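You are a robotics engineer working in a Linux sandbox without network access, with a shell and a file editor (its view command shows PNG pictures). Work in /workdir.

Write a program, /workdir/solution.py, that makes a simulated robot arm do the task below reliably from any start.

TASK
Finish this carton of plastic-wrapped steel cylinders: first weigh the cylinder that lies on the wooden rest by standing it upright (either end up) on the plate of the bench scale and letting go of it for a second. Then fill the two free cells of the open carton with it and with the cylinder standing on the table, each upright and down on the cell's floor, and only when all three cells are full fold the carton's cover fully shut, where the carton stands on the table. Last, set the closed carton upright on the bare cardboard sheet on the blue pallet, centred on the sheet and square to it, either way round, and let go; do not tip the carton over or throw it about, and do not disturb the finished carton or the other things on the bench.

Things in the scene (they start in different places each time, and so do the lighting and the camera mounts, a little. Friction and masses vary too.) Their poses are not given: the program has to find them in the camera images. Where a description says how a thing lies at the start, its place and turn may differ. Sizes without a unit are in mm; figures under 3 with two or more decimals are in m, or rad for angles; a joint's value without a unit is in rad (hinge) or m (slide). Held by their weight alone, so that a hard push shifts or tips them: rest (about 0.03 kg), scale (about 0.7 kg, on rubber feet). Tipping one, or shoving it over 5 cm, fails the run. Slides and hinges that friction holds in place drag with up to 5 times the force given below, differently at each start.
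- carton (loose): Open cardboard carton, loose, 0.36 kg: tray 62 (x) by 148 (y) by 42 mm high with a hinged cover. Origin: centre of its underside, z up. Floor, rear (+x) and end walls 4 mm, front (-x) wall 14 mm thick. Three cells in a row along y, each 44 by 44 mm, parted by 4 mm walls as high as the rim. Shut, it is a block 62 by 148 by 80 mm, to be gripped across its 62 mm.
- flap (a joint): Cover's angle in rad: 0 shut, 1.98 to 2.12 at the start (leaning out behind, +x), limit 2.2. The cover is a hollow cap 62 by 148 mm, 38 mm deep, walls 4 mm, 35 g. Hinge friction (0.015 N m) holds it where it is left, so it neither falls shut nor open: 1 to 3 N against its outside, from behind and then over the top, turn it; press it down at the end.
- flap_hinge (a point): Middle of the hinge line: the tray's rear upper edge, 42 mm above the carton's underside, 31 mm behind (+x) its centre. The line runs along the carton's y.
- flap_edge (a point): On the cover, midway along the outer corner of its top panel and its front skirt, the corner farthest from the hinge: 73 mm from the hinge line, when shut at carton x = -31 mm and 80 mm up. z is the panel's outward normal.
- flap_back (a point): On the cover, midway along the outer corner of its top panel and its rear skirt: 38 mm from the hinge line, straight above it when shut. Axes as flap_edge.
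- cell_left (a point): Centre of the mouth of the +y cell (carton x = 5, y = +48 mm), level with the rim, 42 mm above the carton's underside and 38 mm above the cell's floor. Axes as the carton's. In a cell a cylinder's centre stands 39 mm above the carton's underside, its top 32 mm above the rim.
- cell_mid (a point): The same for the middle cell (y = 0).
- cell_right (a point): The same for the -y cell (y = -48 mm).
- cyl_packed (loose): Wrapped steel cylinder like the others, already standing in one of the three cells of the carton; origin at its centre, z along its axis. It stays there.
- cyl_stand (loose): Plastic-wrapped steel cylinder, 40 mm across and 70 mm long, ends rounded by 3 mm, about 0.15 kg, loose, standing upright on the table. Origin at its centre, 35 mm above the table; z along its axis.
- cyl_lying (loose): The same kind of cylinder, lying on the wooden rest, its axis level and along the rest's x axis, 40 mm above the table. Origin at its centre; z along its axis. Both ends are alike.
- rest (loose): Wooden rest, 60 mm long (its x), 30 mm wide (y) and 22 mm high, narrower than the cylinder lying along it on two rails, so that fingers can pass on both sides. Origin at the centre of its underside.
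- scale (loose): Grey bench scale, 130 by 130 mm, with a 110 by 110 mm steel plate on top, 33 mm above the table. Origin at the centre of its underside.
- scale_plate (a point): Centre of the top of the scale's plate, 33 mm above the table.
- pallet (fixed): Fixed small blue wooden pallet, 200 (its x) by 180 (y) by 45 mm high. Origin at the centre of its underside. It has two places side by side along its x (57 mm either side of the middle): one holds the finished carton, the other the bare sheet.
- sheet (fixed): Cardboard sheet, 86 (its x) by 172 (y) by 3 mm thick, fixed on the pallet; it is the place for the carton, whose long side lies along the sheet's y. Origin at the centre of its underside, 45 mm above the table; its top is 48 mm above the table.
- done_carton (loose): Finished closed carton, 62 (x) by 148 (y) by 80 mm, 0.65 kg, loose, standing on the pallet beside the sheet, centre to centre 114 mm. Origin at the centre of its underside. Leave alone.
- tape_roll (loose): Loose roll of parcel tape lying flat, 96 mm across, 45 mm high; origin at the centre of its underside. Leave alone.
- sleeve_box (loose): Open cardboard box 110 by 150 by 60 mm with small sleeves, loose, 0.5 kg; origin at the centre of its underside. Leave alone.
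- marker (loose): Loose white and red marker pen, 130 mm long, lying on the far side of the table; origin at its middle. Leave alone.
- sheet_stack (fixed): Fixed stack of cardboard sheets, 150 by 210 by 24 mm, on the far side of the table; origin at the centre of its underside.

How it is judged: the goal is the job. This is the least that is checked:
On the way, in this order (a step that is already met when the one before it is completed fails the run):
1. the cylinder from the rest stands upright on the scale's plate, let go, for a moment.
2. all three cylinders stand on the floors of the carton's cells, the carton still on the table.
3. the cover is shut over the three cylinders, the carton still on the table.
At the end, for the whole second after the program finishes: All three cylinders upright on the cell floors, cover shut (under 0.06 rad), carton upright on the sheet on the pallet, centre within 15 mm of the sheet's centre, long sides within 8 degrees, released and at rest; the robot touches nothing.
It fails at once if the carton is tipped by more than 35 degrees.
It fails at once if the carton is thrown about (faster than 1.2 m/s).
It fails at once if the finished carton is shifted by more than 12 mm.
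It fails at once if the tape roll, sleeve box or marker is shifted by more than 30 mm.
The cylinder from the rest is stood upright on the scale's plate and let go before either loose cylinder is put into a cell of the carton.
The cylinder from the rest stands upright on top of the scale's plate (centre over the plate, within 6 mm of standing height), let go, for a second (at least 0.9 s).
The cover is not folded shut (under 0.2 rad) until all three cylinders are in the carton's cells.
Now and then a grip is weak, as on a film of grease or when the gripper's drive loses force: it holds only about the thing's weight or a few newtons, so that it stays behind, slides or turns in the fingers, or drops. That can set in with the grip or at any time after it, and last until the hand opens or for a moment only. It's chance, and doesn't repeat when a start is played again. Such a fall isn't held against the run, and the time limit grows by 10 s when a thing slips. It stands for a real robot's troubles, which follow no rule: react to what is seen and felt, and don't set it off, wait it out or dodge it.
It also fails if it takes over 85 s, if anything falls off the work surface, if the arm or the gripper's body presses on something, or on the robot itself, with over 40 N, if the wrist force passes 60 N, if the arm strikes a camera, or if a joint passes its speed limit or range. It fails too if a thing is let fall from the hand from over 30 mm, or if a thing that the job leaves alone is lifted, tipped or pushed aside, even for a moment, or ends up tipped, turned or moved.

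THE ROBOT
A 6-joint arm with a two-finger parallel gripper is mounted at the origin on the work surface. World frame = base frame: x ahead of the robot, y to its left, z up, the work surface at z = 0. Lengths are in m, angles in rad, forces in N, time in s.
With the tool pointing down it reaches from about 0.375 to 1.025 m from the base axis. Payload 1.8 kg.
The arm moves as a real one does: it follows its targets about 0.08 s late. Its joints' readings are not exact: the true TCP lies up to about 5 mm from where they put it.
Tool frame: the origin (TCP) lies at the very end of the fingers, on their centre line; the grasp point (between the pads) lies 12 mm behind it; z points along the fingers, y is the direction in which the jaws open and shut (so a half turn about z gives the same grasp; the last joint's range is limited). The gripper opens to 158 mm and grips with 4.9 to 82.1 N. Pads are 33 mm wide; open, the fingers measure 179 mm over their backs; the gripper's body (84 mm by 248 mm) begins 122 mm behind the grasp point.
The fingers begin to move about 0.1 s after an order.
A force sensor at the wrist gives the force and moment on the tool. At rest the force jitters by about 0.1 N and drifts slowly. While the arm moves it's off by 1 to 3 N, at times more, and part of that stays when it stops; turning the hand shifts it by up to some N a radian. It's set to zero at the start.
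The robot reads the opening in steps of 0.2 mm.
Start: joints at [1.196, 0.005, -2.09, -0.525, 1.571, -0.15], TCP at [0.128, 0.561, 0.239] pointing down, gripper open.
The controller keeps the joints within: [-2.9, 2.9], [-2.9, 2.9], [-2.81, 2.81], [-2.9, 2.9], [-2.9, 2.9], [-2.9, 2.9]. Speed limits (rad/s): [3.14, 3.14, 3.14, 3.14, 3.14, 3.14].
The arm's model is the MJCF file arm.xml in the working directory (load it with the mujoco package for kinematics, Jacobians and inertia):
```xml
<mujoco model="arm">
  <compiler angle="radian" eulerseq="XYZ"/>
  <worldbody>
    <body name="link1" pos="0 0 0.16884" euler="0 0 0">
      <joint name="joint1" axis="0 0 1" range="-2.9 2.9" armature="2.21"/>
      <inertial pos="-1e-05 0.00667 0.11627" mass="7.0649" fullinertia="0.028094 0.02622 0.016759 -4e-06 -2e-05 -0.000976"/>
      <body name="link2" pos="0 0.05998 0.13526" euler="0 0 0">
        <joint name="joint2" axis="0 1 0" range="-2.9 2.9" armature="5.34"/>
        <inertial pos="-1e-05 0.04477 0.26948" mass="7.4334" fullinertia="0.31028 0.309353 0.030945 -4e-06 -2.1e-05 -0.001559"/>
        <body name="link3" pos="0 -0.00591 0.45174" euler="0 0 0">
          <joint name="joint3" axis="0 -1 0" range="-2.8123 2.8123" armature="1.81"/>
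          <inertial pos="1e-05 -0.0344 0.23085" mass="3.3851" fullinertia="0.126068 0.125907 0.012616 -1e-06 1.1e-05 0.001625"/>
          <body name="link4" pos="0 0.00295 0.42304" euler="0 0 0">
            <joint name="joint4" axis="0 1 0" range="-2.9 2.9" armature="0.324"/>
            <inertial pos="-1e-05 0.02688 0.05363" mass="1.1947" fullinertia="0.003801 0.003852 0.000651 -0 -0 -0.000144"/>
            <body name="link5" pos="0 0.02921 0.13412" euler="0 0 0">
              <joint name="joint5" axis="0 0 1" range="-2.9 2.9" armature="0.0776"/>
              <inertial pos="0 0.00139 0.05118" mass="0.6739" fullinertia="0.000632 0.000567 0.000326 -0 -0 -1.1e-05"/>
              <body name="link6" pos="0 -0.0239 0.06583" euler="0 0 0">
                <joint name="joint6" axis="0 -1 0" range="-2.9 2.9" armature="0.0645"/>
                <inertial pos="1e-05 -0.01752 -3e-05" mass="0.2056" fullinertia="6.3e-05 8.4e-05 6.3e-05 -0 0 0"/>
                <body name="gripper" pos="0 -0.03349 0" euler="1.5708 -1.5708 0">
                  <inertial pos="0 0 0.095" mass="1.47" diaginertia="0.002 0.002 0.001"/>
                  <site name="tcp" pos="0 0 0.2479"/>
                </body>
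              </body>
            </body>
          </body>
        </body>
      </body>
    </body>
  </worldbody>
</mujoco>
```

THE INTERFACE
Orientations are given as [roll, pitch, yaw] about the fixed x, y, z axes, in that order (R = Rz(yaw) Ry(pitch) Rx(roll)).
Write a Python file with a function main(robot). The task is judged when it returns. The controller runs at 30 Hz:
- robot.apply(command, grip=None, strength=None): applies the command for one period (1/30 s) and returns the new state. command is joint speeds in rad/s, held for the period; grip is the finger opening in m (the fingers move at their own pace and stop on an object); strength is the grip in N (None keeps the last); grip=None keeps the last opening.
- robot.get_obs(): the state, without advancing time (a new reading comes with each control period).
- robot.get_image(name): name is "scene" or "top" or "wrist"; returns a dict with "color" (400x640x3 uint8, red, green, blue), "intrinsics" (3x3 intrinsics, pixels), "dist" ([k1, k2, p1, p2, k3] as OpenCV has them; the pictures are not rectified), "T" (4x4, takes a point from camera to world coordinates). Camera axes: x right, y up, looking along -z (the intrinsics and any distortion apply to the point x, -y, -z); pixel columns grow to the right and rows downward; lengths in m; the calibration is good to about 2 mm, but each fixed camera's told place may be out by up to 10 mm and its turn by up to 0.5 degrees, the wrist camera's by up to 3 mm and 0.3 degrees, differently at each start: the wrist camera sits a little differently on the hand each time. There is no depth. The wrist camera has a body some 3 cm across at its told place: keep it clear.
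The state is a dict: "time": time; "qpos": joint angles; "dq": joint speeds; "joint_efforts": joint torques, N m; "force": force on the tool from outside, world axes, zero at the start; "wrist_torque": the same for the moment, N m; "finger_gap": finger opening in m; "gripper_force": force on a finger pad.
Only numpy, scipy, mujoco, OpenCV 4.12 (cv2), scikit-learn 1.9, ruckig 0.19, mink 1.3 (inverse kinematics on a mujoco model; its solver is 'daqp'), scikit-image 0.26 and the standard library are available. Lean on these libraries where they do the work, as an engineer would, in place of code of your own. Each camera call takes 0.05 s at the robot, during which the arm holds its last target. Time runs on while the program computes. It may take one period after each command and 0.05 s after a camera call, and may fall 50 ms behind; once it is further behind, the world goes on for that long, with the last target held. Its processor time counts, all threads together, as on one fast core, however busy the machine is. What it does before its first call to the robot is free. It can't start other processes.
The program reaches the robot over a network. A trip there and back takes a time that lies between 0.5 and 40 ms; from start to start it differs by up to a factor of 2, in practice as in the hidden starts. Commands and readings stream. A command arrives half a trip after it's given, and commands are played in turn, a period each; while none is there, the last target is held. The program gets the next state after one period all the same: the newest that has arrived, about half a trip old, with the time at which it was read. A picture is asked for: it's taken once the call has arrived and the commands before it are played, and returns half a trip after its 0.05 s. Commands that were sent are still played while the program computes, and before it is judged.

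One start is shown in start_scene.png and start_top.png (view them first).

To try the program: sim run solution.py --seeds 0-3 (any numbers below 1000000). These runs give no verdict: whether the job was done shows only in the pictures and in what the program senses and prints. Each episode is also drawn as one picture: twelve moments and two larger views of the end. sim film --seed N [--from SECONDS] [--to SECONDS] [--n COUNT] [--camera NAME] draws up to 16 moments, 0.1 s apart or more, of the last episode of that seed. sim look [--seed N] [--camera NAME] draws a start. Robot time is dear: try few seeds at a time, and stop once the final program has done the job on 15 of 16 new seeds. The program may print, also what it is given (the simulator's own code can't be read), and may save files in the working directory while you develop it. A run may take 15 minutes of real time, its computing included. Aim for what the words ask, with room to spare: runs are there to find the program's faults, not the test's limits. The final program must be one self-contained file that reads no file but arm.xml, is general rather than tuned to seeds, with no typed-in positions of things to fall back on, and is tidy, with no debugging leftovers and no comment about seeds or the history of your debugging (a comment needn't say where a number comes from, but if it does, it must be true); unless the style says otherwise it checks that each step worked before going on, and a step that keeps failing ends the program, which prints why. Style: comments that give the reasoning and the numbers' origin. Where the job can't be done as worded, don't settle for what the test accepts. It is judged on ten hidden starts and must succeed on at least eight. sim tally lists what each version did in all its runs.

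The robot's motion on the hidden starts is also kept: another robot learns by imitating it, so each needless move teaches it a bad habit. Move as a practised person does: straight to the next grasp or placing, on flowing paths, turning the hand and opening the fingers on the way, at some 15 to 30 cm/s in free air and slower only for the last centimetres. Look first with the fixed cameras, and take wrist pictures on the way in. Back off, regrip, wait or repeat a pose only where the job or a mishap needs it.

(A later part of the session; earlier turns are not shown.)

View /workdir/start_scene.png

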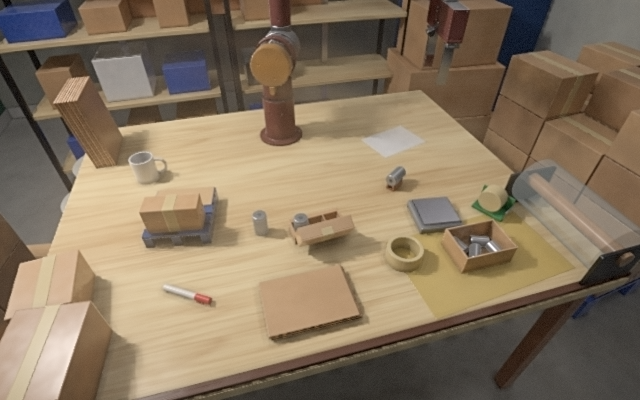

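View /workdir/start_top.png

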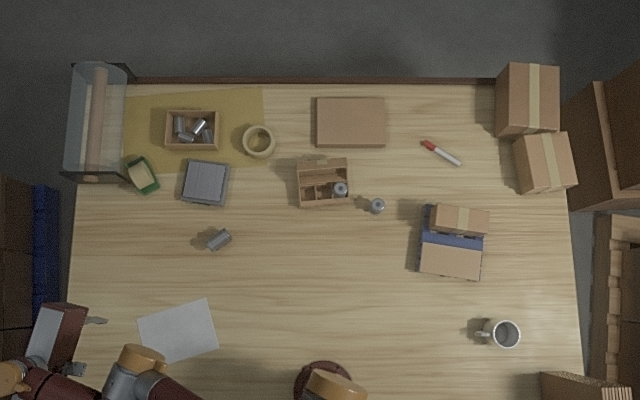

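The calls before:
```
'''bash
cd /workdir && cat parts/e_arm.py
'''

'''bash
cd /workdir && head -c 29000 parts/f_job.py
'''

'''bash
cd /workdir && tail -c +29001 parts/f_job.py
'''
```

```text
# ---------------------------------------------------------------- the arm
# A hand pose is (x, y, z, yaw, lean): the grasp point, the bearing of the tool's x axis,
# and the hand's lean from upright about the jaws' axis, towards the tool's x.

FAST, NEAR = 0.29, 0.14  # speeds in free air and near things
FEEL = 0.012  # contact force builds by some 20 N/mm (measured), and a touch is felt 0.1 s late
EASE = 5.0  # speed per distance left when closing in: braking hard, the arm overshoots by 3 mm
TURN_RADIUS = 0.2  # a turn counts as a path this long per radian: 1.5 rad/s in free air
PATH_METRIC = np.array([1, 1, 1, TURN_RADIUS, TURN_RADIUS])


def tool_frame(pose):
    R = rot_z(pose[3]) @ rot_y(pose[4]) @ np.diag([1.0, -1.0, -1.0])
    return frame(R, pose[:3] + GRASP_BACK * R[:, 2])


def hand_pose(tool, yaw_near):
    yaw = nearest_turn(np.arctan2(tool[0, 1], -tool[1, 1]), yaw_near, 2 * np.pi)
    return np.array([*(tool[:3, 3] - GRASP_BACK * tool[:3, 2]), yaw, np.arctan2(-tool[2, 0], -tool[2, 2])])


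def closing_in(done, left):
    """The speed on the last stretch to a grasp."""
    return np.minimum(NEAR + 0.03, 0.04 + EASE * left)


def backed_off(pose, distance):
    return shifted(pose, -distance * tool_frame(pose)[:3, 2])


def rounded(waypoints, radius):
    """The path through the waypoints with every corner cut by a parabola."""
    points = [waypoints[0]]
    for p in waypoints[1:]:
        if np.linalg.norm((p - points[-1]) * PATH_METRIC) > 1e-5:
            points.append(p)
    path, s = [points[0]], np.linspace(0, 1, 24)[:, None]
    for i in range(1, len(points) - 1):
        ends = []
        for j in (i - 1, i + 1):
            leg = points[j] - points[i]
            most = 1.0 if j in (0, len(points) - 1) else 0.5
            ends.append(points[i] + leg * min(most, radius / np.linalg.norm(leg * PATH_METRIC)))
        path.extend((1 - s) ** 2 * ends[0] + 2 * s * (1 - s) * points[i] + s ** 2 * ends[1])
    return np.array(path + [points[-1]])


def resampled(path, step):
    """Evenly spaced poses along the path, and how far along it each lies."""
    lengths = np.append(0, np.cumsum(np.linalg.norm(np.diff(path, axis=0) * PATH_METRIC, axis=1)))
    along = np.linspace(0, lengths[-1], int(lengths[-1] / step) + 4)
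    return np.transpose([np.interp(along, lengths, column) for column in path.T]), along


def stroke(path, speed):
    """The steps, one a period, of a smooth move along the path.

    speed is a number, or a function of the distance done and the distance left.
    """
    poses, along = resampled(path, 0.001)
    step, accel = along[1], 1.0
    if step < 1e-5:
        return deque([path[-1] - path[0]])
    limit = speed(along, along[-1] - along) if callable(speed) else np.full(len(along), speed)
    bend = np.linalg.norm(np.diff(poses * PATH_METRIC, 2, axis=0), axis=1) / step ** 2
    squares = np.minimum(limit[1:-1] ** 2, 1.5 * accel / (ndimage.uniform_filter1d(bend, 7) + 1e-6))
    squares, ramp = np.concatenate([[0], squares, [0]]), 2 * accel * along
    squares = np.minimum.accumulate(squares - ramp) + ramp  # no speeding up too hard ...
    squares = np.minimum.accumulate((squares + ramp)[::-1])[::-1] - ramp  # ... nor braking
    speeds = np.sqrt(np.maximum(squares, 1e-8))
    times = np.append(0, np.cumsum(2 * step / (speeds[1:] + speeds[:-1])))
    done = np.interp(np.arange(0, times[-1] + DT, DT), times, along)
    # Averaging the pace over 0.23 s limits the jerk, which would set the arm swaying.
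    done = np.append(0, np.cumsum(np.convolve(np.diff(done), np.ones(7) / 7)))
    return deque(np.diff([np.interp(done, along, column) for column in poses.T]).T)


class Arm:
    """Streams smooth hand paths to the robot and keeps the newest state."""
    LAG = 0.08  # the arm follows its targets this late
    TRIM_RATE = 4.0  # per second; well below what the lag would make unstable (about 1.5 / LAG)
    BUMP_FORCE = 38.0  # above any intended touch, and well under the wrist's 60 N
    # How far each joint trails its target because of friction: four fifths of a fit to logged moves.
    DRAG = np.array([0.0026, 0.002, 0.0018, 0.002, 0.0007, 0.0008])

    def __init__(self, robot, model):
        self.robot = robot
        self.state = robot.get_obs()
        self.reading = mink.Configuration(model)
        self.wanted = mink.Configuration(model, self.state["qpos"])
        self.task = mink.FrameTask("tcp", "site", position_cost=1.0, orientation_cost=0.3)
        speeds = {model.joint(i).name: 2.4 for i in range(6)}  # three quarters of the limit
        self.limits = [mink.ConfigurationLimit(model, min_distance_from_limits=0.05),
                       mink.VelocityLimit(model, speeds)]
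        self.history = deque([(self.time, self.wanted.q)], maxlen=12)
        self.trim, self.heading, self.lead = np.zeros(6), np.zeros(6), np.zeros(6)
        self.forces = deque([self.lift_force], maxlen=30)
        self.pose = hand_pose(self.tool(), 0.0)  # where the target is now
        self.goal = self.pose.copy()  # where it will be once all strokes have ended
        self.pace = np.zeros(5)  # its change in the last period
        self.strokes = []  # these add up, so one may begin before the last has ended
        self.opening, self.strength = self.gap, None
        self.watch = None  # called after every period while something is held; raises Mishap

    @property
    def gap(self):
        return self.state["finger_gap"]

    @property
    def time(self):
        return self.state["time"]

    @property
    def lift_force(self):
        return self.state["force"][2]

    def usual_force(self):
        """The upward force of the last second, which the jolts of moving hardly sway."""
        return np.median(self.forces)

    def tool(self):
        self.reading.update(self.state["qpos"])
        return self.reading.get_transform_frame_to_world("tcp", "site").as_matrix()

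    def link_boxes(self):
        """Rough boxes about the arm's links and the hand, to leave them out of a picture."""
        tips = self.tool()[:3, 3]
        joints = [*self.reading.data.xpos[1:], tips]
        return [Box(frame(p=a + s * (b - a)), np.full(3, 0.07))
                for a, b in zip(joints, joints[1:]) for s in (0, 0.25, 0.5, 0.75)]

    def measured(self):
        return hand_pose(self.tool(), self.pose[3])

    def tick(self, pace=None):
        self.pace = sum((steps.popleft() for steps in self.strokes), np.zeros(5)) if pace is None else pace
        self.pose = self.pose + self.pace
        self.strokes = [steps for steps in self.strokes if steps]
        self.task.set_target(mink.SE3.from_matrix(tool_frame(self.pose)))
        speeds = mink.solve_ik(self.wanted, [self.task], DT, "daqp", damping=1e-6, limits=self.limits)
        self.wanted.integrate_inplace(speeds, DT)
        # Friction leaves the joints up to 8 mrad (4 mm) off their targets, more than a cell's
        # play, so that error is integrated away.  A fast joint's error is mostly doubt about the lag.
        times, joints = zip(*self.history)
        due = np.array([np.interp(self.time - self.LAG, times, q) for q in np.transpose(joints)])
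        error = (due - self.state["qpos"]) / (1 + (self.state["dq"] / 0.3) ** 2)
        self.trim = np.clip(self.trim + self.TRIM_RATE * DT * error, -0.015, 0.015)
        # A joint that turns back would stick first, and swing the hand aside; lead it by its drag.
        self.heading = np.clip(self.heading + speeds * DT / 0.0007, -1, 1)
        lead = self.trim + self.DRAG * self.heading
        self.state = self.robot.apply(speeds + (lead - self.lead) / DT, grip=self.opening, strength=self.strength)
        self.lead = lead
        self.forces.append(self.lift_force)
        self.history.append((self.time, self.wanted.q))

    def step(self):
        """One period, with the checks that hold all the time."""
        self.tick()
        if np.linalg.norm(self.state["force"]) > self.BUMP_FORCE:
            away = 0.01 * unit(self.state["force"])
            self.stop_at_contact()
            self.start([shifted(self.goal, away)], NEAR)
            while self.strokes:
                self.tick()
            raise Mishap("the hand ran into something")
        if self.watch:
            self.watch()

    def start(self, waypoints, speed=FAST, radius=0.03):
        path = rounded([self.goal] + [np.array(p, float) for p in waypoints], radius)
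        self.strokes.append(stroke(path, speed))
        self.goal = path[-1].copy()

    def run(self, lead=0.0, until=None):
        """Play the strokes until `lead` seconds of them are left; True if `until` cut that short."""
        while any(len(steps) * DT > lead for steps in self.strokes):
            self.step()
            if until and until():
                return True
        return False

    def move(self, waypoints, speed=FAST, radius=0.03, lead=0.0, until=None):
        self.start(waypoints, speed, radius)
        return self.run(lead, until)

    def wait(self, seconds, until=None):
        for _ in range(int(round(seconds / DT))):
            if until and until():
                return
            self.step()

    def brake(self):
        """Give up the strokes and come smoothly to rest."""
        self.strokes, pace = [], self.pace
        for share in (0.8, 0.6, 0.4, 0.2):
            self.tick(share * pace)
        self.goal = self.pose.copy()

    def stop_at_contact(self):
        """Give up the strokes and take back at once what the target has run ahead of the arm."""
        ahead = self.pose - self.measured()
        self.strokes = []
        for share in (0.5, 0.25):
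            self.tick(-share * ahead * (1, 1, 1, 0, 0))
        self.goal, self.pace = self.pose.copy(), np.zeros(5)

    def lower(self, waypoints, force=3.5, speed=NEAR, slow_at=None):
        """Follow the waypoints down onto something, the last 4 mm by feel and up to 15 mm beyond.

        slow_at is a height above the end that must be passed with care.  Returns the
        height above the last waypoint at which something was met, or None.
        """
        end = waypoints[-1]

        def pace(done, left):
            height = left - 0.015
            limit = np.minimum(speed, FEEL + EASE * np.maximum(height - 0.004, 0))
            if slow_at:
                limit = np.minimum(limit, 0.035 + EASE * np.maximum(abs(height - slow_at) - 0.004, 0))
            return limit

        def touched():
            # While the arm changes speed the reading is off by up to 3 N, so a touch must be firmer then.
            feeling = np.linalg.norm(self.pace[:3]) < 2 * FEEL * DT and self.pose[2] < end[2] + 0.01
            return self.lift_force - self.usual_force() > (force if feeling else force + 5)

        met = self.move([*waypoints, shifted(end, -0.015 * UP)], pace, 0.02, until=touched)
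        height = self.measured()[2] - end[2]
        self.stop_at_contact()
        return height if met else None

    def grip(self, strength):
        """Close the fingers; returns the gap once they have stopped."""
        self.opening, self.strength = 0.0, strength
        gaps = []
        while len(gaps) < 8 or (gaps[-3] - gaps[-1] > 3e-4 and len(gaps) < 60):
            self.step()
            gaps.append(self.gap)
        return self.gap

    def release(self, opening):
        """Open the fingers, and wait until they are clear of what they held."""
        self.watch, self.opening = None, opening
        clear = min(opening - 0.002, self.gap + 0.006)
        self.wait(1.0, lambda: self.gap > clear)
```

```text
# ---------------------------------------------------------------- the job

CYL_GRIP, CARTON_GRIP = 25.0, 45.0  # several times what 1.5 N and 8 N of weight need
CYL_OPENING, CELL_OPENING, CARTON_OPENING = 0.066, 0.050, 0.082
TOP_GRIP_DEPTH = 0.024  # of the 32 mm that stand out of a cell
CARTON_TIP_Z = 0.015  # the pads then span tray and cover, about the centre of mass
MARGIN = 0.015  # kept from things in free air
CLUTTER_Z = 0.060  # the tallest thing that is not modelled is the sleeve box
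WRIST_LAST_ROW = 312  # the gripper's body fills the wrist picture below this row
GOOD_FIT = 0.6  # least share of a model's edges that must be found
AJAR = 0.05  # a shut cover's angle is measured as 0.02 at most
TRIES = 5


def is_upright(cylinder):
    return abs(np.sin(cylinder[4])) < 0.3


class Job:
    def __init__(self, robot, model):
        self.robot = robot
        self.arm = Arm(robot, model)
        self.held = None  # pose of the held cylinder in the tool frame
        self.carried = None  # frame of the held carton in the tool frame

    def run(self):
        self.survey()
        self.pack(weigh=True)
        self.pack(weigh=False)
        self.finish_carton()

    # ---- what is where

    def survey(self):
        top, wrist = self.robot.get_image("top"), self.robot.get_image("wrist")
        self.calibrate_wrist(wrist)
        self.bench = BenchMap(View(top))
        self.scale, self.pallet = self.bench.scale(), self.bench.pallet()
        self.carton, packed = self.bench.carton()
        self.full = [packed]
        seen = [s.pose for s in self.bench.cylinders(REST_AXIS_Z)
                if np.linalg.norm(s.centre - self.seat(packed)[:2]) > 0.03]
        lying = [p for p in seen if not is_upright(p)]
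        standing = [p for p in seen if is_upright(p)]
        if not lying or not standing:
            raise Failure("the two loose cylinders are not both in the top picture")
        self.loose = [lying[0], standing[0]]  # in the order in which they are packed
        self.first_places = [p.copy() for p in self.loose]
        self.top_shift = np.zeros(2)
        self.rest = lying[0][:4] * (1, 1, 0, 1)
        self.unseen = [*self.loose, self.rest, self.scale, self.carton, self.pallet]  # by the wrist camera

    def calibrate_wrist(self, shot):
        """The pads are in view, so their place in the picture gives the camera's place on the hand."""
        self.told_mount = np.linalg.inv(self.arm.tool()) @ shot["T"]
        view, pads = View(shot, self.told_mount), pads_model(self.arm.gap)
        pose, _ = view.search(pads, [(0, 0, z, 0) for z in (-0.003, 0, 0.003)], 0.007)
        fit = view.refine(pads, pose, (0.003, 0.003, 0.003, 0.003), radii=(2, 1.5, 1.5))
        error = level_frame(fit.pose) if fit.support > GOOD_FIT else np.eye(4)
        self.mount = np.linalg.inv(error) @ self.told_mount

    def update(self, pose, fitted):
        """Take over a wrist fit.  The top camera's error is nearly the same for all things."""
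        if any(pose is p for p in self.unseen):
            self.unseen = [p for p in self.unseen if p is not pose]
            shift = (fitted - pose)[:2]
            self.top_shift += shift
            for p in self.unseen:
                p[:2] += shift
        pose[:] = fitted

    def seat(self, cell):
        """Pose of a cylinder that stands in the cell."""
        centre = move_points(carton_frame(self.carton), CELLS[cell] + (FLOOR_Z + CYL_HALF) * UP)
        return np.array([*centre, self.carton[3], 0])

    def free_cells(self):
        return [i for i in range(len(CELLS)) if i not in self.full]

    def packed_boxes(self):
        return [cylinder_box(self.seat(i)) for i in self.full]

    def obstacles(self):
        """Everything of known shape, but for the thing that is being fetched or carried."""
        boxes = SCALE.boxes(self.scale) + PALLET.boxes(self.pallet)
        if self.carried is None:
            boxes += CARTON.boxes(self.carton) + self.packed_boxes()
        boxes.append(box((-0.03, -0.015, 0), (0.03, 0.015, 0.022), level_frame(self.rest)))
        return boxes + [cylinder_box(p) for p in self.loose[1:]]

    def look(self):
        """A wrist picture, and the tool's frame when it was taken."""
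        shot = self.robot.get_image("wrist")
        tool = shot["T"] @ np.linalg.inv(self.told_mount)
        return View(shot, tool @ self.mount, finger_boxes(tool, self.arm.gap + 0.002), WRIST_LAST_ROW), tool

    def fit_cylinder(self, view, guess, reach):
        turns = (0,) if is_upright(guess) else (-0.12, 0, 0.12)
        pose, _ = view.search(CYLINDER, [guess + (0, 0, 0, turn, 0) for turn in turns], reach)
        return view.refine(CYLINDER, pose, (0.005, 0.005, 0.001, 0, 0) if is_upright(guess) else (0.005, 0.005, 0.002, 0.1, 0))

    def fit_open_carton(self, view, others):
        others = others + self.packed_boxes()
        poses = [self.carton + (0, 0, 0, turn, 0, 0) for turn in np.linspace(-0.08, 0.08, 5)]
        pose, _ = view.search(CARTON, poses, 0.025, others)
        return view.refine(CARTON, pose, (0.005, 0.005, 0.003, 0.04, 0.04, 0), others)

    def fit_shut_carton(self, view, poses, reach, sigma=(0.005, 0.005, 0.002, 0.04, 0.04, 0)):
        finished = PALLET.boxes(self.pallet)[1:]  # it looks the same
        pose, match = view.search_shut_carton(poses, reach, finished)
        pose, _ = view.search(CARTON, [pose + (0, 0, 0, turn, 0, 0) for turn in (-0.03, 0, 0.03)], 0.005, finished)
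        fit = view.refine(CARTON, pose, sigma, finished)
        return fit._replace(support=(fit.support + match) / 2)

    def see_pallet(self, view, others=()):
        """Correct the pallet's place if enough of it is in the picture."""
        if np.linalg.norm(self.pallet[:2] - view.eye[:2]) > 0.3:
            return
        pose, _ = view.search(PALLET, [self.pallet], 0.015, others)
        fit = view.refine(PALLET, pose, (0.005, 0.005, 0, 0.015), others)
        if fit.support > 0.45 and fit.count > 50:  # many of its edges are faint
            self.update(self.pallet, fit.pose)

    def see_held(self, view, tool):
        """Measure how the cylinder sits in the fingers: it may have slid or turned."""
        view, down = view.in_frame(tool), -tool[2, :3]

        def fit_from(poses, reach, sigma):
            pose = view.search(CYLINDER, poses, reach)[0] * (1, 0, 1, 1, 1)  # the jaws centre it
            return view.refine(CYLINDER, pose, (sigma, 0.0003, sigma, 0, 10 * sigma))

        def best_of(fits):
            # Its sides match however it has slid, so a new pose must match clearly better.
            other = max(fits, key=lambda f: f.support * (f.count > 55))
            return other if other.support > fit.support + 0.08 else fit
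        fit = fit_from([self.held], 0.004, 0.003)
        if fit.support < 0.8:
            fit = best_of(fit_from([shifted(self.held, slide * down)], 0.006, 0.004) for slide in (0.006, 0.012, 0.018))
        if fit.support < 0.6:
            turns = np.arange(-np.pi / 2, np.pi / 2, 0.15)
            fit = best_of(fit_from([(0, 0, z, 0, a) for a in turns], 0.03, 0.006) for z in np.arange(-0.01, 0.035, 0.01))
        if fit.support > 0.55:
            self.held = fit.pose * (1, 0, 1, 1, 1)
            self.held[4] = nearest_turn(self.held[4], 0, np.pi)

    # ---- getting about

    def hand_points(self, gap):
        """Points on the hand, in the tool frame."""
        body = box((-0.042, -0.124, -0.2), (0.042, 0.124, -0.134))
        camera = Box(frame(p=self.mount[:3, 3]), np.full(3, 0.02))
        points = [box_points(b, 0.025) for b in finger_boxes(np.eye(4), gap)]
        points += [box_points(body, 0.07), box_points(camera, 0.05)]
        return np.vstack(points)

    @staticmethod
    def clearance(poses, points, boxes):
        """For each hand pose, the distance to the nearest box and the height of the lowest point."""
        world = np.array([move_points(tool_frame(p), points) for p in poses])
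        return np.min([box_distance(b, world).min(axis=1) for b in boxes], axis=0), world[..., 2].min(axis=1)

    def best_pose(self, candidates, approach, gap, toward):
        """The hand pose with room about it and in easy reach that needs the least turning, and that room."""
        points, boxes = self.hand_points(gap), self.obstacles()
        room, lowest = self.clearance(candidates, points, boxes)
        room = np.minimum(room, self.clearance([approach(p) for p in candidates], points, boxes)[0])
        costs = []
        for pose, free, low in zip(candidates, room, lowest):
            wrist = backed_off(pose, 0.27)[:2]  # the last joint's place
            last_joint = np.arctan2(wrist[1], wrist[0]) - 0.15 - pose[3]  # exact to 0.15 rad or so
            costs.append(abs(pose[3] - toward[3]) + 0.5 * abs(pose[4] - toward[4])
                         + 200 * max(MARGIN - free, 0) + 2000 * max(0.003 - min(free, low), 0)
                         + 50 * max(0.39 - np.linalg.norm(wrist), 0) + 20 * max(abs(last_joint) - 2.45, 0))
        best = int(np.argmin(costs))
        return candidates[best], room[best]

    def travel(self, target, opening=None, speed=FAST):
        """Go to the target on the lowest arc that clears everything, opening the fingers on the way."""
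        arm = self.arm
        start = arm.goal.copy()
        points, boxes = [self.hand_points(max(arm.opening, arm.gap))], self.obstacles()
        if self.held is not None:
            points.append(box_points(cylinder_box(self.held), 0.04))
        elif self.carried is not None:
            points.append(box_points(shut_carton_box(self.carried), 0.045))
        else:
            boxes += [cylinder_box(p) for p in self.loose[:1]]
        points = np.vstack(points)
        for level in min(start[2], target[2]) + np.arange(0, 0.2, 0.0125):
            corners = [shifted(p, max(level - p[2], 0) * UP) for p in (start, target)]
            poses, _ = resampled(rounded([start, *corners, target], 0.08), 0.016)
            # Straight up from the start and down to the target is free; less room will do close by.
            aside = np.min([np.linalg.norm((poses - p) * PATH_METRIC * (1, 1, 0, 1, 1), axis=1)
                            for p in (start, target)], axis=0)
            room, lowest = self.clearance(poses, points, boxes)
            if np.all((aside < 0.002) | (room > np.minimum(aside, MARGIN))) and \
                    np.all((aside < 0.05) | (lowest > CLUTTER_Z + 0.01)):
                break
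        arm.start([*corners, target], speed, 0.08)
        if opening:
            arm.run(until=lambda: np.linalg.norm((arm.pose - start) * PATH_METRIC) > 0.05)
            arm.opening = opening
        arm.run(lead=0.08)

    def carton_yaw(self):
        """Jaws across the carton.  Of the two ways round, this keeps the last joint in range at the pallet."""
        return nearest_turn(self.carton[3] + np.pi / 2, -np.pi / 2, np.pi)

    def close_on(self, name, width, strength, weight=0.0):
        """Grip the thing, and from then on watch that it stays in the fingers.

        Its weight is given if it is enough to be felt above the force sensor's error.
        """
        arm = self.arm
        unloaded, felt = arm.usual_force(), deque(maxlen=5)
        gap = arm.grip(strength)
        if abs(gap - width) > 0.004:
            arm.release(max(width, gap) + 0.02)
            raise Mishap(f"the fingers closed to {1000 * gap:.0f} mm, not on the {name}")
        start, lifting = arm.goal.copy(), True

        def watch():
            nonlocal lifting
            if arm.gap < gap - 0.008:
                self.held = self.carried = arm.watch = None
                arm.opening = width + 0.026
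                raise Mishap(f"the {name} slipped out of the fingers")
            moved = np.linalg.norm((arm.measured() - start)[:3])
            lifting = lifting and moved < 0.03
            if lifting and moved > 0.005 and weight:
                felt.append(unloaded - arm.lift_force)
            stays = len(felt) == felt.maxlen and np.median(felt) < weight / 2
            fades = moved < 0.012 and arm.state["gripper_force"] < strength / 2
            if lifting and (stays or fades):
                self.put_back(start, width + 0.022)
                raise Mishap(f"the grip on the {name} gave way as it was lifted")
        arm.watch = watch

    def put_back(self, pose, opening):
        """Undo a lift that has only begun, and let go."""
        arm = self.arm
        arm.watch = None
        arm.brake()
        if arm.move([pose], lambda done, left: FEEL + EASE * left, until=lambda: arm.lift_force - arm.usual_force() > 12):
            arm.stop_at_contact()
        self.held = self.carried = None
        arm.release(opening)

    def reach_for(self, grasp, back):
        """The last stretch to a grasp, lining up `back` before it unless the hand is there already."""
        arm = self.arm
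        above = (arm.goal - grasp)[:3] @ -tool_frame(grasp)[:3, 2] > back
        if arm.move([backed_off(grasp, back)] * int(above) + [grasp], closing_in, 0.02, lead=0.15,
                    until=lambda: arm.lift_force - arm.usual_force() > 9):
            arm.stop_at_contact()
            arm.move([backed_off(arm.goal, 0.03)], NEAR)
            raise Mishap("the fingers met something on the way to a grasp")

    def overview(self, xy, yaw, height=0.19):
        """Go to where the wrist camera sees the place from above, clear of the fingers."""
        xy = xy - 0.04 * rot_z(yaw)[:2, 0]
        xy *= np.clip(np.linalg.norm(xy), 0.4, 0.9) / np.linalg.norm(xy)
        self.travel(np.array([*xy, height, yaw, 0]), 0.12)

    # ---- cylinders

    def pack(self, weigh):
        """Bring the next loose cylinder into a cell, by way of the scale if it must be weighed or regripped."""
        lost = False
        for _ in range(TRIES):
            try:
                if self.held is None:
                    if lost and self.find_cylinder():
                        if weigh:
                            raise Failure("the cylinder fell into a cell before it was weighed")
                        break
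                    self.pick_cylinder()
                if weigh or not self.fits_in_cell():
                    self.stand_on_scale()
                    weigh = False
                    self.close_on_cylinder()
                self.insert()
                break
            except Mishap as mishap:
                print(f"{self.arm.time:.1f} s: {mishap}")
                self.arm.brake()
                lost = True
        else:
            raise Failure(f"no success in {TRIES} tries at packing a cylinder")
        self.loose.pop(0)

    def grasp_for(self, cylinder, yaw, lean):
        if is_upright(cylinder):
            return np.array([*cylinder[:2], cylinder[2] + CYL_HALF - TOP_GRIP_DEPTH + GRASP_BACK, yaw, 0])
        # About the middle, so that its weight does not turn it.  On the table the tips' corners need room.
        dip = GRASP_BACK * np.cos(lean) + PAD_HALF * abs(np.sin(lean))
        rise = max(dip + 0.005 - CYL_R, 0) if cylinder[2] < 0.03 else 0
        return np.array([*cylinder[:2], cylinder[2] + rise, nearest_turn(cylinder[3], yaw, np.pi), lean])

    def pick_cylinder(self):
        arm, cylinder = self.arm, self.loose[0]
        yaw = self.carton_yaw()
        if is_upright(cylinder):
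            back = 0.05
            options = [self.grasp_for(cylinder, yaw + turn, 0) for turn in np.linspace(-1.5, 1.5, 13)]
        else:
            # Leaning one way to pick and the other way to set down shares out the quarter turn.
            back = 0.085
            options = [self.grasp_for(cylinder, yaw + turn, lean)
                       for turn in (-np.pi, 0, np.pi) for lean in (-np.pi / 4, np.pi / 4, -0.55, 0.55)]
        grasp, room = self.best_pose(options, lambda p: backed_off(p, back / 2), CYL_OPENING,
                                     toward=(0, 0, 0, yaw, -np.pi / 4 * (not is_upright(cylinder))))
        if room < 0.001 and cylinder[2] < 0.03 and not is_upright(cylinder):
            self.pull_clear()
        if np.linalg.norm((grasp - arm.goal) * PATH_METRIC) > 0.02:
            self.travel(backed_off(grasp, back), CYL_OPENING)
        view, _ = self.look()
        fit = self.fit_cylinder(view, cylinder, 0.03)
        if fit.support < GOOD_FIT:
            raise Mishap("the cylinder is not where it was")
        self.update(cylinder, fit.pose)
        self.see_pallet(view)
        self.reach_for(self.grasp_for(cylinder, grasp[3], grasp[4]), back / 2)
        self.close_on_cylinder()

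    def pull_clear(self):
        """A cylinder has rolled against something: take it by its ends and lay it 4 cm away."""
        arm, cylinder = self.arm, self.loose[0]
        grasp = np.array([*cylinder[:3], nearest_turn(cylinder[3] + np.pi / 2, self.carton_yaw(), np.pi), 0])
        aside = 0.04 * rot_z(grasp[3])[:, 0]
        aside = max(aside, -aside, key=lambda a: min(box_distance(b, cylinder[:3] + a) for b in self.obstacles()))
        self.travel(backed_off(grasp, 0.06), 2 * CYL_HALF + 0.02)
        self.reach_for(grasp, 0.04)
        self.close_on("cylinder", 2 * CYL_HALF, CYL_GRIP)
        arm.move([shifted(grasp, 0.01 * UP), shifted(grasp, aside + 0.01 * UP), shifted(grasp, aside + 0.001 * UP)], closing_in)
        cylinder[:3] += aside
        arm.release(2 * CYL_HALF + 0.02)
        arm.move([shifted(arm.goal, 0.05 * UP)], NEAR)
        raise Mishap("the cylinder lay against something and was pulled clear")

    def close_on_cylinder(self):
        self.close_on("cylinder", 2 * CYL_R, CYL_GRIP)
        inside = np.linalg.inv(self.arm.tool()) @ cylinder_frame(self.loose[0])
        tilt = nearest_turn(np.arctan2(inside[0, 2], inside[2, 2]), 0, np.pi)
        self.held = np.array([inside[0, 3], 0, inside[2, 3], 0, tilt])

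    def holding_at(self, centre, yaw, tilt=0.0):
        """The hand pose that puts the held cylinder's centre there, its axis `tilt` from upright."""
        pose = np.array([0, 0, 0, yaw, self.held[4] + tilt])
        return shifted(pose, centre[:3] - move_points(tool_frame(pose), self.held[:3]))

    def fits_in_cell(self):
        """Would the fingertips stay above the rim, and the hand near upright?"""
        pose = self.holding_at((FLOOR_Z + CYL_HALF) * UP, 0)
        tips = tool_frame(pose)[2, 3] - PAD_HALF * abs(np.sin(pose[4]))
        return abs(pose[4]) < 0.25 and tips > RIM_Z + 0.002

    def stand_on_scale(self):
        """Stand the cylinder on the plate and leave it alone while the hand comes upright over it."""
        arm = self.arm
        centre = self.scale[:3] + (PLATE_Z + CYL_HALF) * UP
        for _ in range(2):  # once more only if it has turned in the fingers on the way
            tilt = self.held[4]
            if abs(tilt) > 1.15:
                self.lay_down()
            yaw = (arm.goal[3] + self.carton_yaw()) / 2
            options = [self.holding_at(centre, yaw + turn) for turn in np.linspace(-3, 3, 25)]
            place, _ = self.best_pose(options, lambda p: shifted(p, 0.03 * UP), CYL_OPENING, (0, 0, 0, yaw, tilt))
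            self.travel(shifted(place, 0.03 * UP))
            self.see_held(*self.look())
            if abs(self.held[4] - tilt) < 0.15:
                break
        place = self.holding_at(centre, place[3])
        arm.lower([shifted(place, 0.015 * UP), place])
        cylinder = self.loose[0]
        cylinder[:] = (*move_points(arm.tool(), self.held[:3]), 0, 0)
        cylinder[2] = np.clip(cylinder[2], centre[2] - 0.003, centre[2] + 0.003)
        self.held = None
        arm.release(CYL_OPENING)
        let_go = arm.time
        yaw = self.carton_yaw()
        options = [self.grasp_for(cylinder, place[3] + share * (yaw - place[3]), 0) for share in (1, 0.5, 0)]
        grasp, _ = self.best_pose(options, lambda p: p, CYL_OPENING, (0, 0, 0, yaw, 0))
        distance = np.linalg.norm((grasp - arm.goal) * PATH_METRIC)
        arm.move([grasp], np.clip(distance / 0.9, 0.05, FAST), lead=0.05)
        view, _ = self.look()
        fit = self.fit_cylinder(view, cylinder, 0.008)
        if fit.support < GOOD_FIT:
            raise Mishap("the cylinder did not stay upright on the scale")
        cylinder[:2] = fit.pose[:2]
        arm.move([self.grasp_for(cylinder, grasp[3], 0)], NEAR, lead=0.15)
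        arm.wait(let_go + 1.15 - arm.time)  # the fingers take another 0.2 s to get there

    def lay_down(self):
        """For a cylinder that sits too askew to be stood up: lay it on bare table, to be picked anew."""
        arm = self.arm
        spot = self.bench.bare_spot(arm.goal[:2] - self.top_shift) + self.top_shift
        tilt = -np.sign(self.held[4]) * np.pi / 2
        place = self.holding_at(np.append(spot, CYL_R), arm.goal[3], tilt)
        self.travel(shifted(place, 0.03 * UP))
        arm.lower([place])
        self.loose[0][:] = (*spot, CYL_R, place[3], np.pi / 2)
        self.held = None
        arm.release(CYL_OPENING)
        arm.move([shifted(arm.goal, 0.05 * UP)], NEAR)
        raise Mishap("the cylinder had turned in the fingers and was laid down")

    def insert(self):
        arm = self.arm
        cell = min(self.free_cells(), key=lambda i: np.linalg.norm(self.seat(i)[:2] - arm.goal[:2]))
        # The picture is taken with the cylinder's foot 18 mm over its neighbours' tops.
        self.travel(shifted(self.holding_at(self.seat(cell), self.carton_yaw()), 0.088 * UP))
        view, tool = self.look()
        self.see_held(view, tool)
        if not self.fits_in_cell():
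            raise Mishap("the cylinder has shifted in the fingers and must be regripped")
        fit = self.fit_open_carton(view, [cylinder_box(self.held, tool)])
        if fit.support < 0.5:
            raise Mishap("the carton is not where it was")
        self.update(self.carton, fit.pose)
        # The arm's readings put the table a few mm off zero; the carton's size in the picture tells how far.
        self.pallet[2] = self.carton[2]
        for other in self.loose[1:]:
            other[2] = self.carton[2] + CYL_HALF
        place = self.holding_at(self.seat(cell), self.carton_yaw())
        depth = RIM_Z - FLOOR_Z
        # Slowly past the rim, where the rounded foot can still nudge the carton into line.
        height = arm.lower([shifted(place, (depth + 0.025) * UP), place], slow_at=depth)
        if height is not None and height > 0.012:
            arm.move([shifted(arm.goal, 0.03 * UP)], NEAR, lead=0.15)
            raise Mishap("the cylinder met the rim")
        view, tool = self.look()
        self.see_held(view, tool)
        if move_points(tool, self.held[:3])[2] > self.seat(cell)[2] + 0.012:
            arm.move([shifted(arm.goal, 0.05 * UP)], NEAR)
            raise Mishap("the cylinder did not go down to the cell's floor")
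        self.held = None
        self.full.append(cell)
        arm.release(CELL_OPENING)

    def find_cylinder(self):
        """Look for the cylinder after a mishap.  True if it has dropped into a cell and needs no more."""
        arm, cylinder = self.arm, self.loose[0]
        self.unseen = [p for p in self.unseen if p is not cylinder]
        arm.wait(0.2)
        fit = self.fit_cylinder(self.look()[0], cylinder, 0.012)
        if fit.support > 0.75:  # it stayed behind
            cylinder[:] = fit.pose
            return False
        for place in self.places_to_search():
            self.overview(place, self.carton_yaw())
            previous = None
            for _ in range(8):  # it may still be rolling
                view, _ = self.look()
                found = self.spot_cylinder(view, previous)
                if found is None:
                    break
                cylinder[:] = found
                if previous is not None and np.linalg.norm((found - previous)[:2]) < 0.002:
                    cell = min(self.free_cells(), key=lambda i: np.linalg.norm((self.seat(i) - found)[:3]))
                    in_cell = is_upright(found) and np.linalg.norm((self.seat(cell) - found)[:3]) < 0.015
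                    if in_cell:
                        self.full.append(cell)
                    return in_cell
                previous = found
                arm.wait(0.2)
        raise Failure("the cylinder is nowhere to be seen")

    def places_to_search(self):
        """Under the hand; where the fixed cameras see something new; on the scale and the carton."""
        fell = self.arm.goal[:2].copy()
        yield fell
        for _ in range(2):
            for name in ("top", "scene"):
                shot = self.robot.get_image(name)
                T = frame(p=np.append(self.top_shift, 0) * (name == "top")) @ shot["T"]
                yield from self.new_grey_places(View(shot, T, self.arm.link_boxes()))[:2]
            yield from sorted([self.scale[:2], self.carton[:2]], key=lambda xy: np.linalg.norm(xy - fell))

    def new_grey_places(self, view):
        known = [self.seat(i) for i in self.full] + self.loose[1:]
        view.screens += [cylinder_box(p) for p in known]
        places = BenchMap(view).newly_grey(self.bench, self.top_shift, [p[:2] + self.top_shift for p in self.first_places])
        return [xy for xy in places if np.linalg.norm(xy) < 0.82]  # farther out, the floor shows past the table's edge

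    def spot_cylinder(self, view, previous):
        """The pose of a stray cylinder in a wrist picture, or None."""
        places = self.new_grey_places(view)[:2]
        if previous is not None:
            places.append(previous[:2])
        if np.linalg.norm(self.scale[:2] - view.eye[:2]) < 0.2:
            places.append(self.scale[:2])  # grey on grey shows by its edges only
        fits = []
        for xy in places:
            for poses in self.ways_to_lie(xy):
                pose, _ = view.search(CYLINDER, poses, 0.06 if xy is places[-1] else 0.035)
                askew = 0.15 * (not is_upright(pose))
                fits.append(view.refine(CYLINDER, pose, (0.008, 0.008, 0.01 * askew / 0.15, askew, askew), radii=(4, 3, 2, 1.5)))
        fits = [f for f in fits if f.support > 0.7 and f.count > 40 and view.looks_grey(f.pose)]
        if not fits:
            return None
        pose = max(fits, key=lambda f: f.support + 0.001 * f.count).pose
        if abs(pose[2] - CYL_R) < 0.009 and abs(np.cos(pose[4])) < 0.2:  # it lies on the table
            pose = self.fit_cylinder(view, np.array([*view.on_plane(view.project(pose[:3]), CYL_R)[0], pose[3], np.pi / 2]), 0.004).pose
        return pose

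    def ways_to_lie(self, xy):
        """Sets of poses that a cylinder can have come to rest in at this place."""
        bearings = np.arange(0, np.pi, 0.2)
        floors = [0.0]
        if np.linalg.norm(xy - self.scale[:2]) < 0.07:
            floors = [PLATE_Z]
        elif np.linalg.norm(xy - self.pallet[:2]) < 0.12:
            floors.append(SHEET_Z)
        elif np.linalg.norm(xy - self.carton[:2]) < 0.1:
            floors.append(RIM_Z)
            yield [(*xy, RIM_Z + CYL_R, bearing, tilt) for bearing in bearings[::2] for tilt in (-1, -0.5, 0.5, 1)]
        elif np.linalg.norm(xy - self.rest[:2]) < 0.04:
            floors.append(REST_AXIS_Z - CYL_R)
        for z in floors:
            yield [(*xy, z + CYL_HALF, 0, 0)]
            yield [(*xy, z + CYL_R, bearing, np.pi / 2) for bearing in bearings]

    # ---- the carton

    def at_carton(self, x, z):
        """Hand pose with the fingertips at (x, 0, z) of the carton and the jaws across it."""
        return np.array([*move_points(carton_frame(self.carton), (x, 0, z)) + GRASP_BACK * UP, self.carton_yaw(), 0])

    def pushing(self, angle):
        """Hand pose in which the shut fingers hold the cover at this angle.

        While the cover leans back, its outer corner rests on the fingers' side; after that
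        their tip rests on its panel.  The touch creeps towards that corner all the way, so
        that friction helps.  Creeping towards the hinge, friction would nearly lock the cover.
        """
        inset = np.interp(angle, (0, np.pi / 2, 2.2), (0.003, 0.016, 0.018))
        if angle > np.pi / 2:
            x, _, z = move_points(cover_frame(angle), (-0.031, 0, SHUT_Z)) - inset * UP
        else:
            x, _, z = move_points(cover_frame(angle), (-0.031 + inset, 0, SHUT_Z))
        return self.at_carton(x + FINGER_THICK, z)

    def shut_cover(self):
        arm, angle = self.arm, self.carton[4]
        over = self.at_carton(0, 0.128)[2]  # the cover's corner swings up to 115 mm
        if angle > 1.3:
            over -= 0.012 * (angle > 1.9)  # wide open it stands 99 mm high at most
            start = shifted(self.pushing(angle), 0.01 * carton_frame(self.carton)[:3, 0])
        else:
            start = shifted(self.pushing(angle), 0.015 * UP)
            over = start[2]
        corners = [shifted(p, max(over - p[2], 0) * UP) for p in (arm.goal, start)]
        arm.start([*corners, start], 0.2, 0.035)
        arm.run(until=lambda: arm.pose[2] > self.at_carton(0, SHUT_Z + 0.004)[2])
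        arm.opening =
```

```text
 0.0
        arm.run(lead=0.25)
        height = arm.lower([self.pushing(a) for a in np.linspace(angle, 0, 25)], force=8.0, speed=0.12)
        arm.start([self.at_carton(0, SHUT_Z + 0.02)], NEAR)
        arm.run(until=lambda: arm.pose[2] > self.at_carton(0, SHUT_Z + 0.003)[2])
        arm.opening = CARTON_OPENING
        arm.run(lead=0.08)
        self.carton[4] = 0.0
        if height is None or height > 0.005:
            raise Mishap("the cover did not come down on the tray")

    def finish_carton(self):
        """Shut the carton and set it on the sheet; after a mishap, go on from how it is found."""
        lost = False
        for _ in range(TRIES):
            try:
                if self.carried is None:
                    if lost:
                        self.find_carton()
                    if self.carton[4] > AJAR:
                        self.shut_cover()
                    self.pick_carton()
                self.place_carton()
                return
            except Mishap as mishap:
                print(f"{self.arm.time:.1f} s: {mishap}")
                self.arm.brake()
                lost = True
        raise Failure(f"no success in {TRIES} tries at shutting the carton and setting it on the sheet")

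    def pick_carton(self):
        arm = self.arm
        arm.wait(1.0, lambda: arm.gap > CARTON_OPENING - 0.015)
        fit = self.fit_shut_carton(self.look()[0], [self.carton + (0, 0, 0, t, 0, 0) for t in (-0.06, 0, 0.06)], 0.02)
        if fit.support < GOOD_FIT or fit.pose[4] > AJAR:
            raise Mishap("the carton is not lying shut where it was")
        self.carton[:] = fit.pose
        self.reach_for(self.at_carton(0, CARTON_TIP_Z), SHUT_Z + 0.005 - CARTON_TIP_Z)
        self.close_on("carton", 0.062, CARTON_GRIP, weight=8.0)
        self.carried = np.linalg.inv(arm.tool()) @ carton_frame(self.carton)

    def on_sheet(self):
        """The hand pose that sets the carried carton on the sheet, the nearer way round."""
        yaw = nearest_turn(self.pallet[3], self.carton[3], np.pi)
        sheet = frame(rot_z(yaw), move_points(level_frame(self.pallet), (PALLET_PITCH, 0, SHEET_Z)))
        return hand_pose(sheet @ np.linalg.inv(self.carried), self.arm.goal[3])

    def carried_pose(self, tool):
        T = tool @ self.carried
        return np.array([*T[:3, 3], np.arctan2(T[1, 0], T[0, 0]), 0, np.arctan2(T[2, 1], T[2, 2])])

    def see_carried(self, view, tool):
        """Measure how the carton sits in the fingers: it may have slid or turned."""
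        guess = self.carried_pose(tool)
        fit = self.fit_shut_carton(view, [guess], 0.01, (0.003, 0.003, 0.002, 0.01, 0, 0.01))
        if fit.support < 0.72:
            for drop in (0.008, 0.02, 0.035):
                for tilt in (-0.25, 0, 0.25):
                    other = self.fit_shut_carton(view, [guess + (0, 0, -drop, 0, 0, tilt)], 0.03, (0.005, 0.005, 0.01, 0.01, 0, 0.1))
                    if other.support > fit.support + 0.03:
                        fit = other
        if fit.support > GOOD_FIT:
            self.carried = np.linalg.inv(tool) @ carton_frame(fit.pose)

    def place_carton(self):
        arm = self.arm
        try:
            # It is lifted gently at first, so that a weight that does not come along is felt in time.
            self.travel(shifted(self.on_sheet(), 0.03 * UP), speed=lambda done, left: np.where(done < 0.02, 0.07, 0.25))
        finally:
            self.carton[:2] = (arm.measured() - 4 * arm.pace)[:2]  # where it would have fallen
        view, tool = self.look()
        self.see_carried(view, tool)
        self.see_pallet(view, [shut_carton_box(tool @ self.carried)])
        place = self.on_sheet()
        arm.lower([shifted(place, 0.015 * UP), place], force=6.0)
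        self.carton[:] = self.carried_pose(arm.tool()) * (1, 1, 1, 1, 0, 0)
        self.carried = None
        arm.release(CARTON_OPENING)
        arm.move([shifted(arm.goal, 0.11 * UP)], 0.2, lead=0.08)
        view, _ = self.look()
        self.see_pallet(view, CARTON.boxes(self.carton))
        fit = self.fit_shut_carton(view, [self.carton], 0.02)
        off = (np.linalg.inv(level_frame(self.pallet)) @ carton_frame(fit.pose))[:3, 3] - (PALLET_PITCH, 0, SHEET_Z)
        turn = nearest_turn(fit.pose[3] - self.pallet[3], 0, np.pi)
        if fit.support < GOOD_FIT or np.linalg.norm(off[:2]) > 0.01 or abs(turn) > 0.08 or fit.pose[4] > AJAR:
            raise Mishap("the carton is not shut and square on the sheet")
        arm.run()
        print(f"done: the carton is {1000 * np.linalg.norm(off[:2]):.1f} mm and {np.degrees(abs(turn)):.1f} degrees off the sheet's middle")

    def find_carton(self):
        """Look where the carton is after a mishap, and how far its cover is open; then go over it."""
        arm = self.arm
        arm.release(CARTON_OPENING)
        fit = self.fit_shut_carton(self.look()[0], [self.carton], 0.01)
        if fit.support > 0.75 and fit.pose[4] < AJAR and np.linalg.norm((fit.pose - arm.goal)[:2]) < 0.005:
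            self.carton[:] = fit.pose  # it is still between the fingers
            return
        for _ in range(3):
            self.overview(self.carton[:2], self.carton_yaw(), height=0.22)
            fit = self.spot_carton(self.look()[0])
            if fit.support > 0.45:
                self.carton[:] = fit.pose
            if fit.support > 0.7:
                self.carton[4] = max(self.carton[4], 0)
                self.travel(self.at_carton(0, SHUT_Z + 0.02 + 0.04 * (self.carton[4] > 0.2)), CARTON_OPENING)
                return
        raise Failure("the carton is not to be seen standing upright")

    def spot_carton(self, view):
        """It stands on the table or on the pallet, or leans with one end on the pallet's edge."""
        def poses(z, tilt, cover, turn):
            return [(*self.carton[:2], self.pallet[2] + z, yaw + t, cover, tilt) for t in np.arange(-turn, turn + 0.01, 0.1)]

        def is_supported(pose):
            keel = move_points(carton_frame(pose), np.linspace(-0.07, 0.07, 15)[:, None] * (0, 1, 0))
            keel = move_points(np.linalg.inv(level_frame(self.pallet)), keel)
            on_pallet = (np.abs(keel[:, :2]) < (0.115, 0.09)).all(axis=1)
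            return abs(np.min(keel[:, 2] - SHEET_Z * on_pallet)) < 0.012 and (on_pallet.any() or abs(pose[5]) < 0.05)

        yaw = self.carton[3]
        rests = [(0, 0)]
        if np.linalg.norm(self.carton[:2] - self.pallet[:2]) < 0.25:
            rests += [(SHEET_Z, 0)] + [(0.074 * abs(np.sin(t)), t) for t in (-0.5, -0.33, 0.33, 0.5)]
        fits = [self.fit_shut_carton(view, poses(z, tilt, 0, 0.6), 0.08,
                                     (0.005, 0.005, 0.002 + 0.01 * abs(tilt), 0.05, 0.1, 0.2 * abs(tilt)))
                for z, tilt in rests]
        fit = max(fits, key=lambda f: f.support * is_supported(f.pose))
        if fit.support < 0.78:  # the cover may be open, or sliding fingers may have dragged it up
            finished = PALLET.boxes(self.pallet)[1:]
            for cover in (0.2, 0.35, 0.55, 0.8, 1.1, 1.4, 1.7, 2.05):
                pose, _ = view.search(CARTON, poses(SHEET_Z * (self.carton[2] > 0.03), 0, cover, 0.2), 0.03, finished)
                other = view.refine(CARTON, pose, (0.005, 0.005, 0.002, 0.05, 0.15, 0), finished, radii=(4, 3, 2, 1.5))
                if other.support > max(fit.support, 0.7) and is_supported(other.pose):
                    fit = other
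        return fit


def main(robot):
    model = mujoco.MjModel.from_xml_path("arm.xml")
    try:
        Job(robot, model).run()
    except Failure as failure:
        print("stopped:", failure)
```

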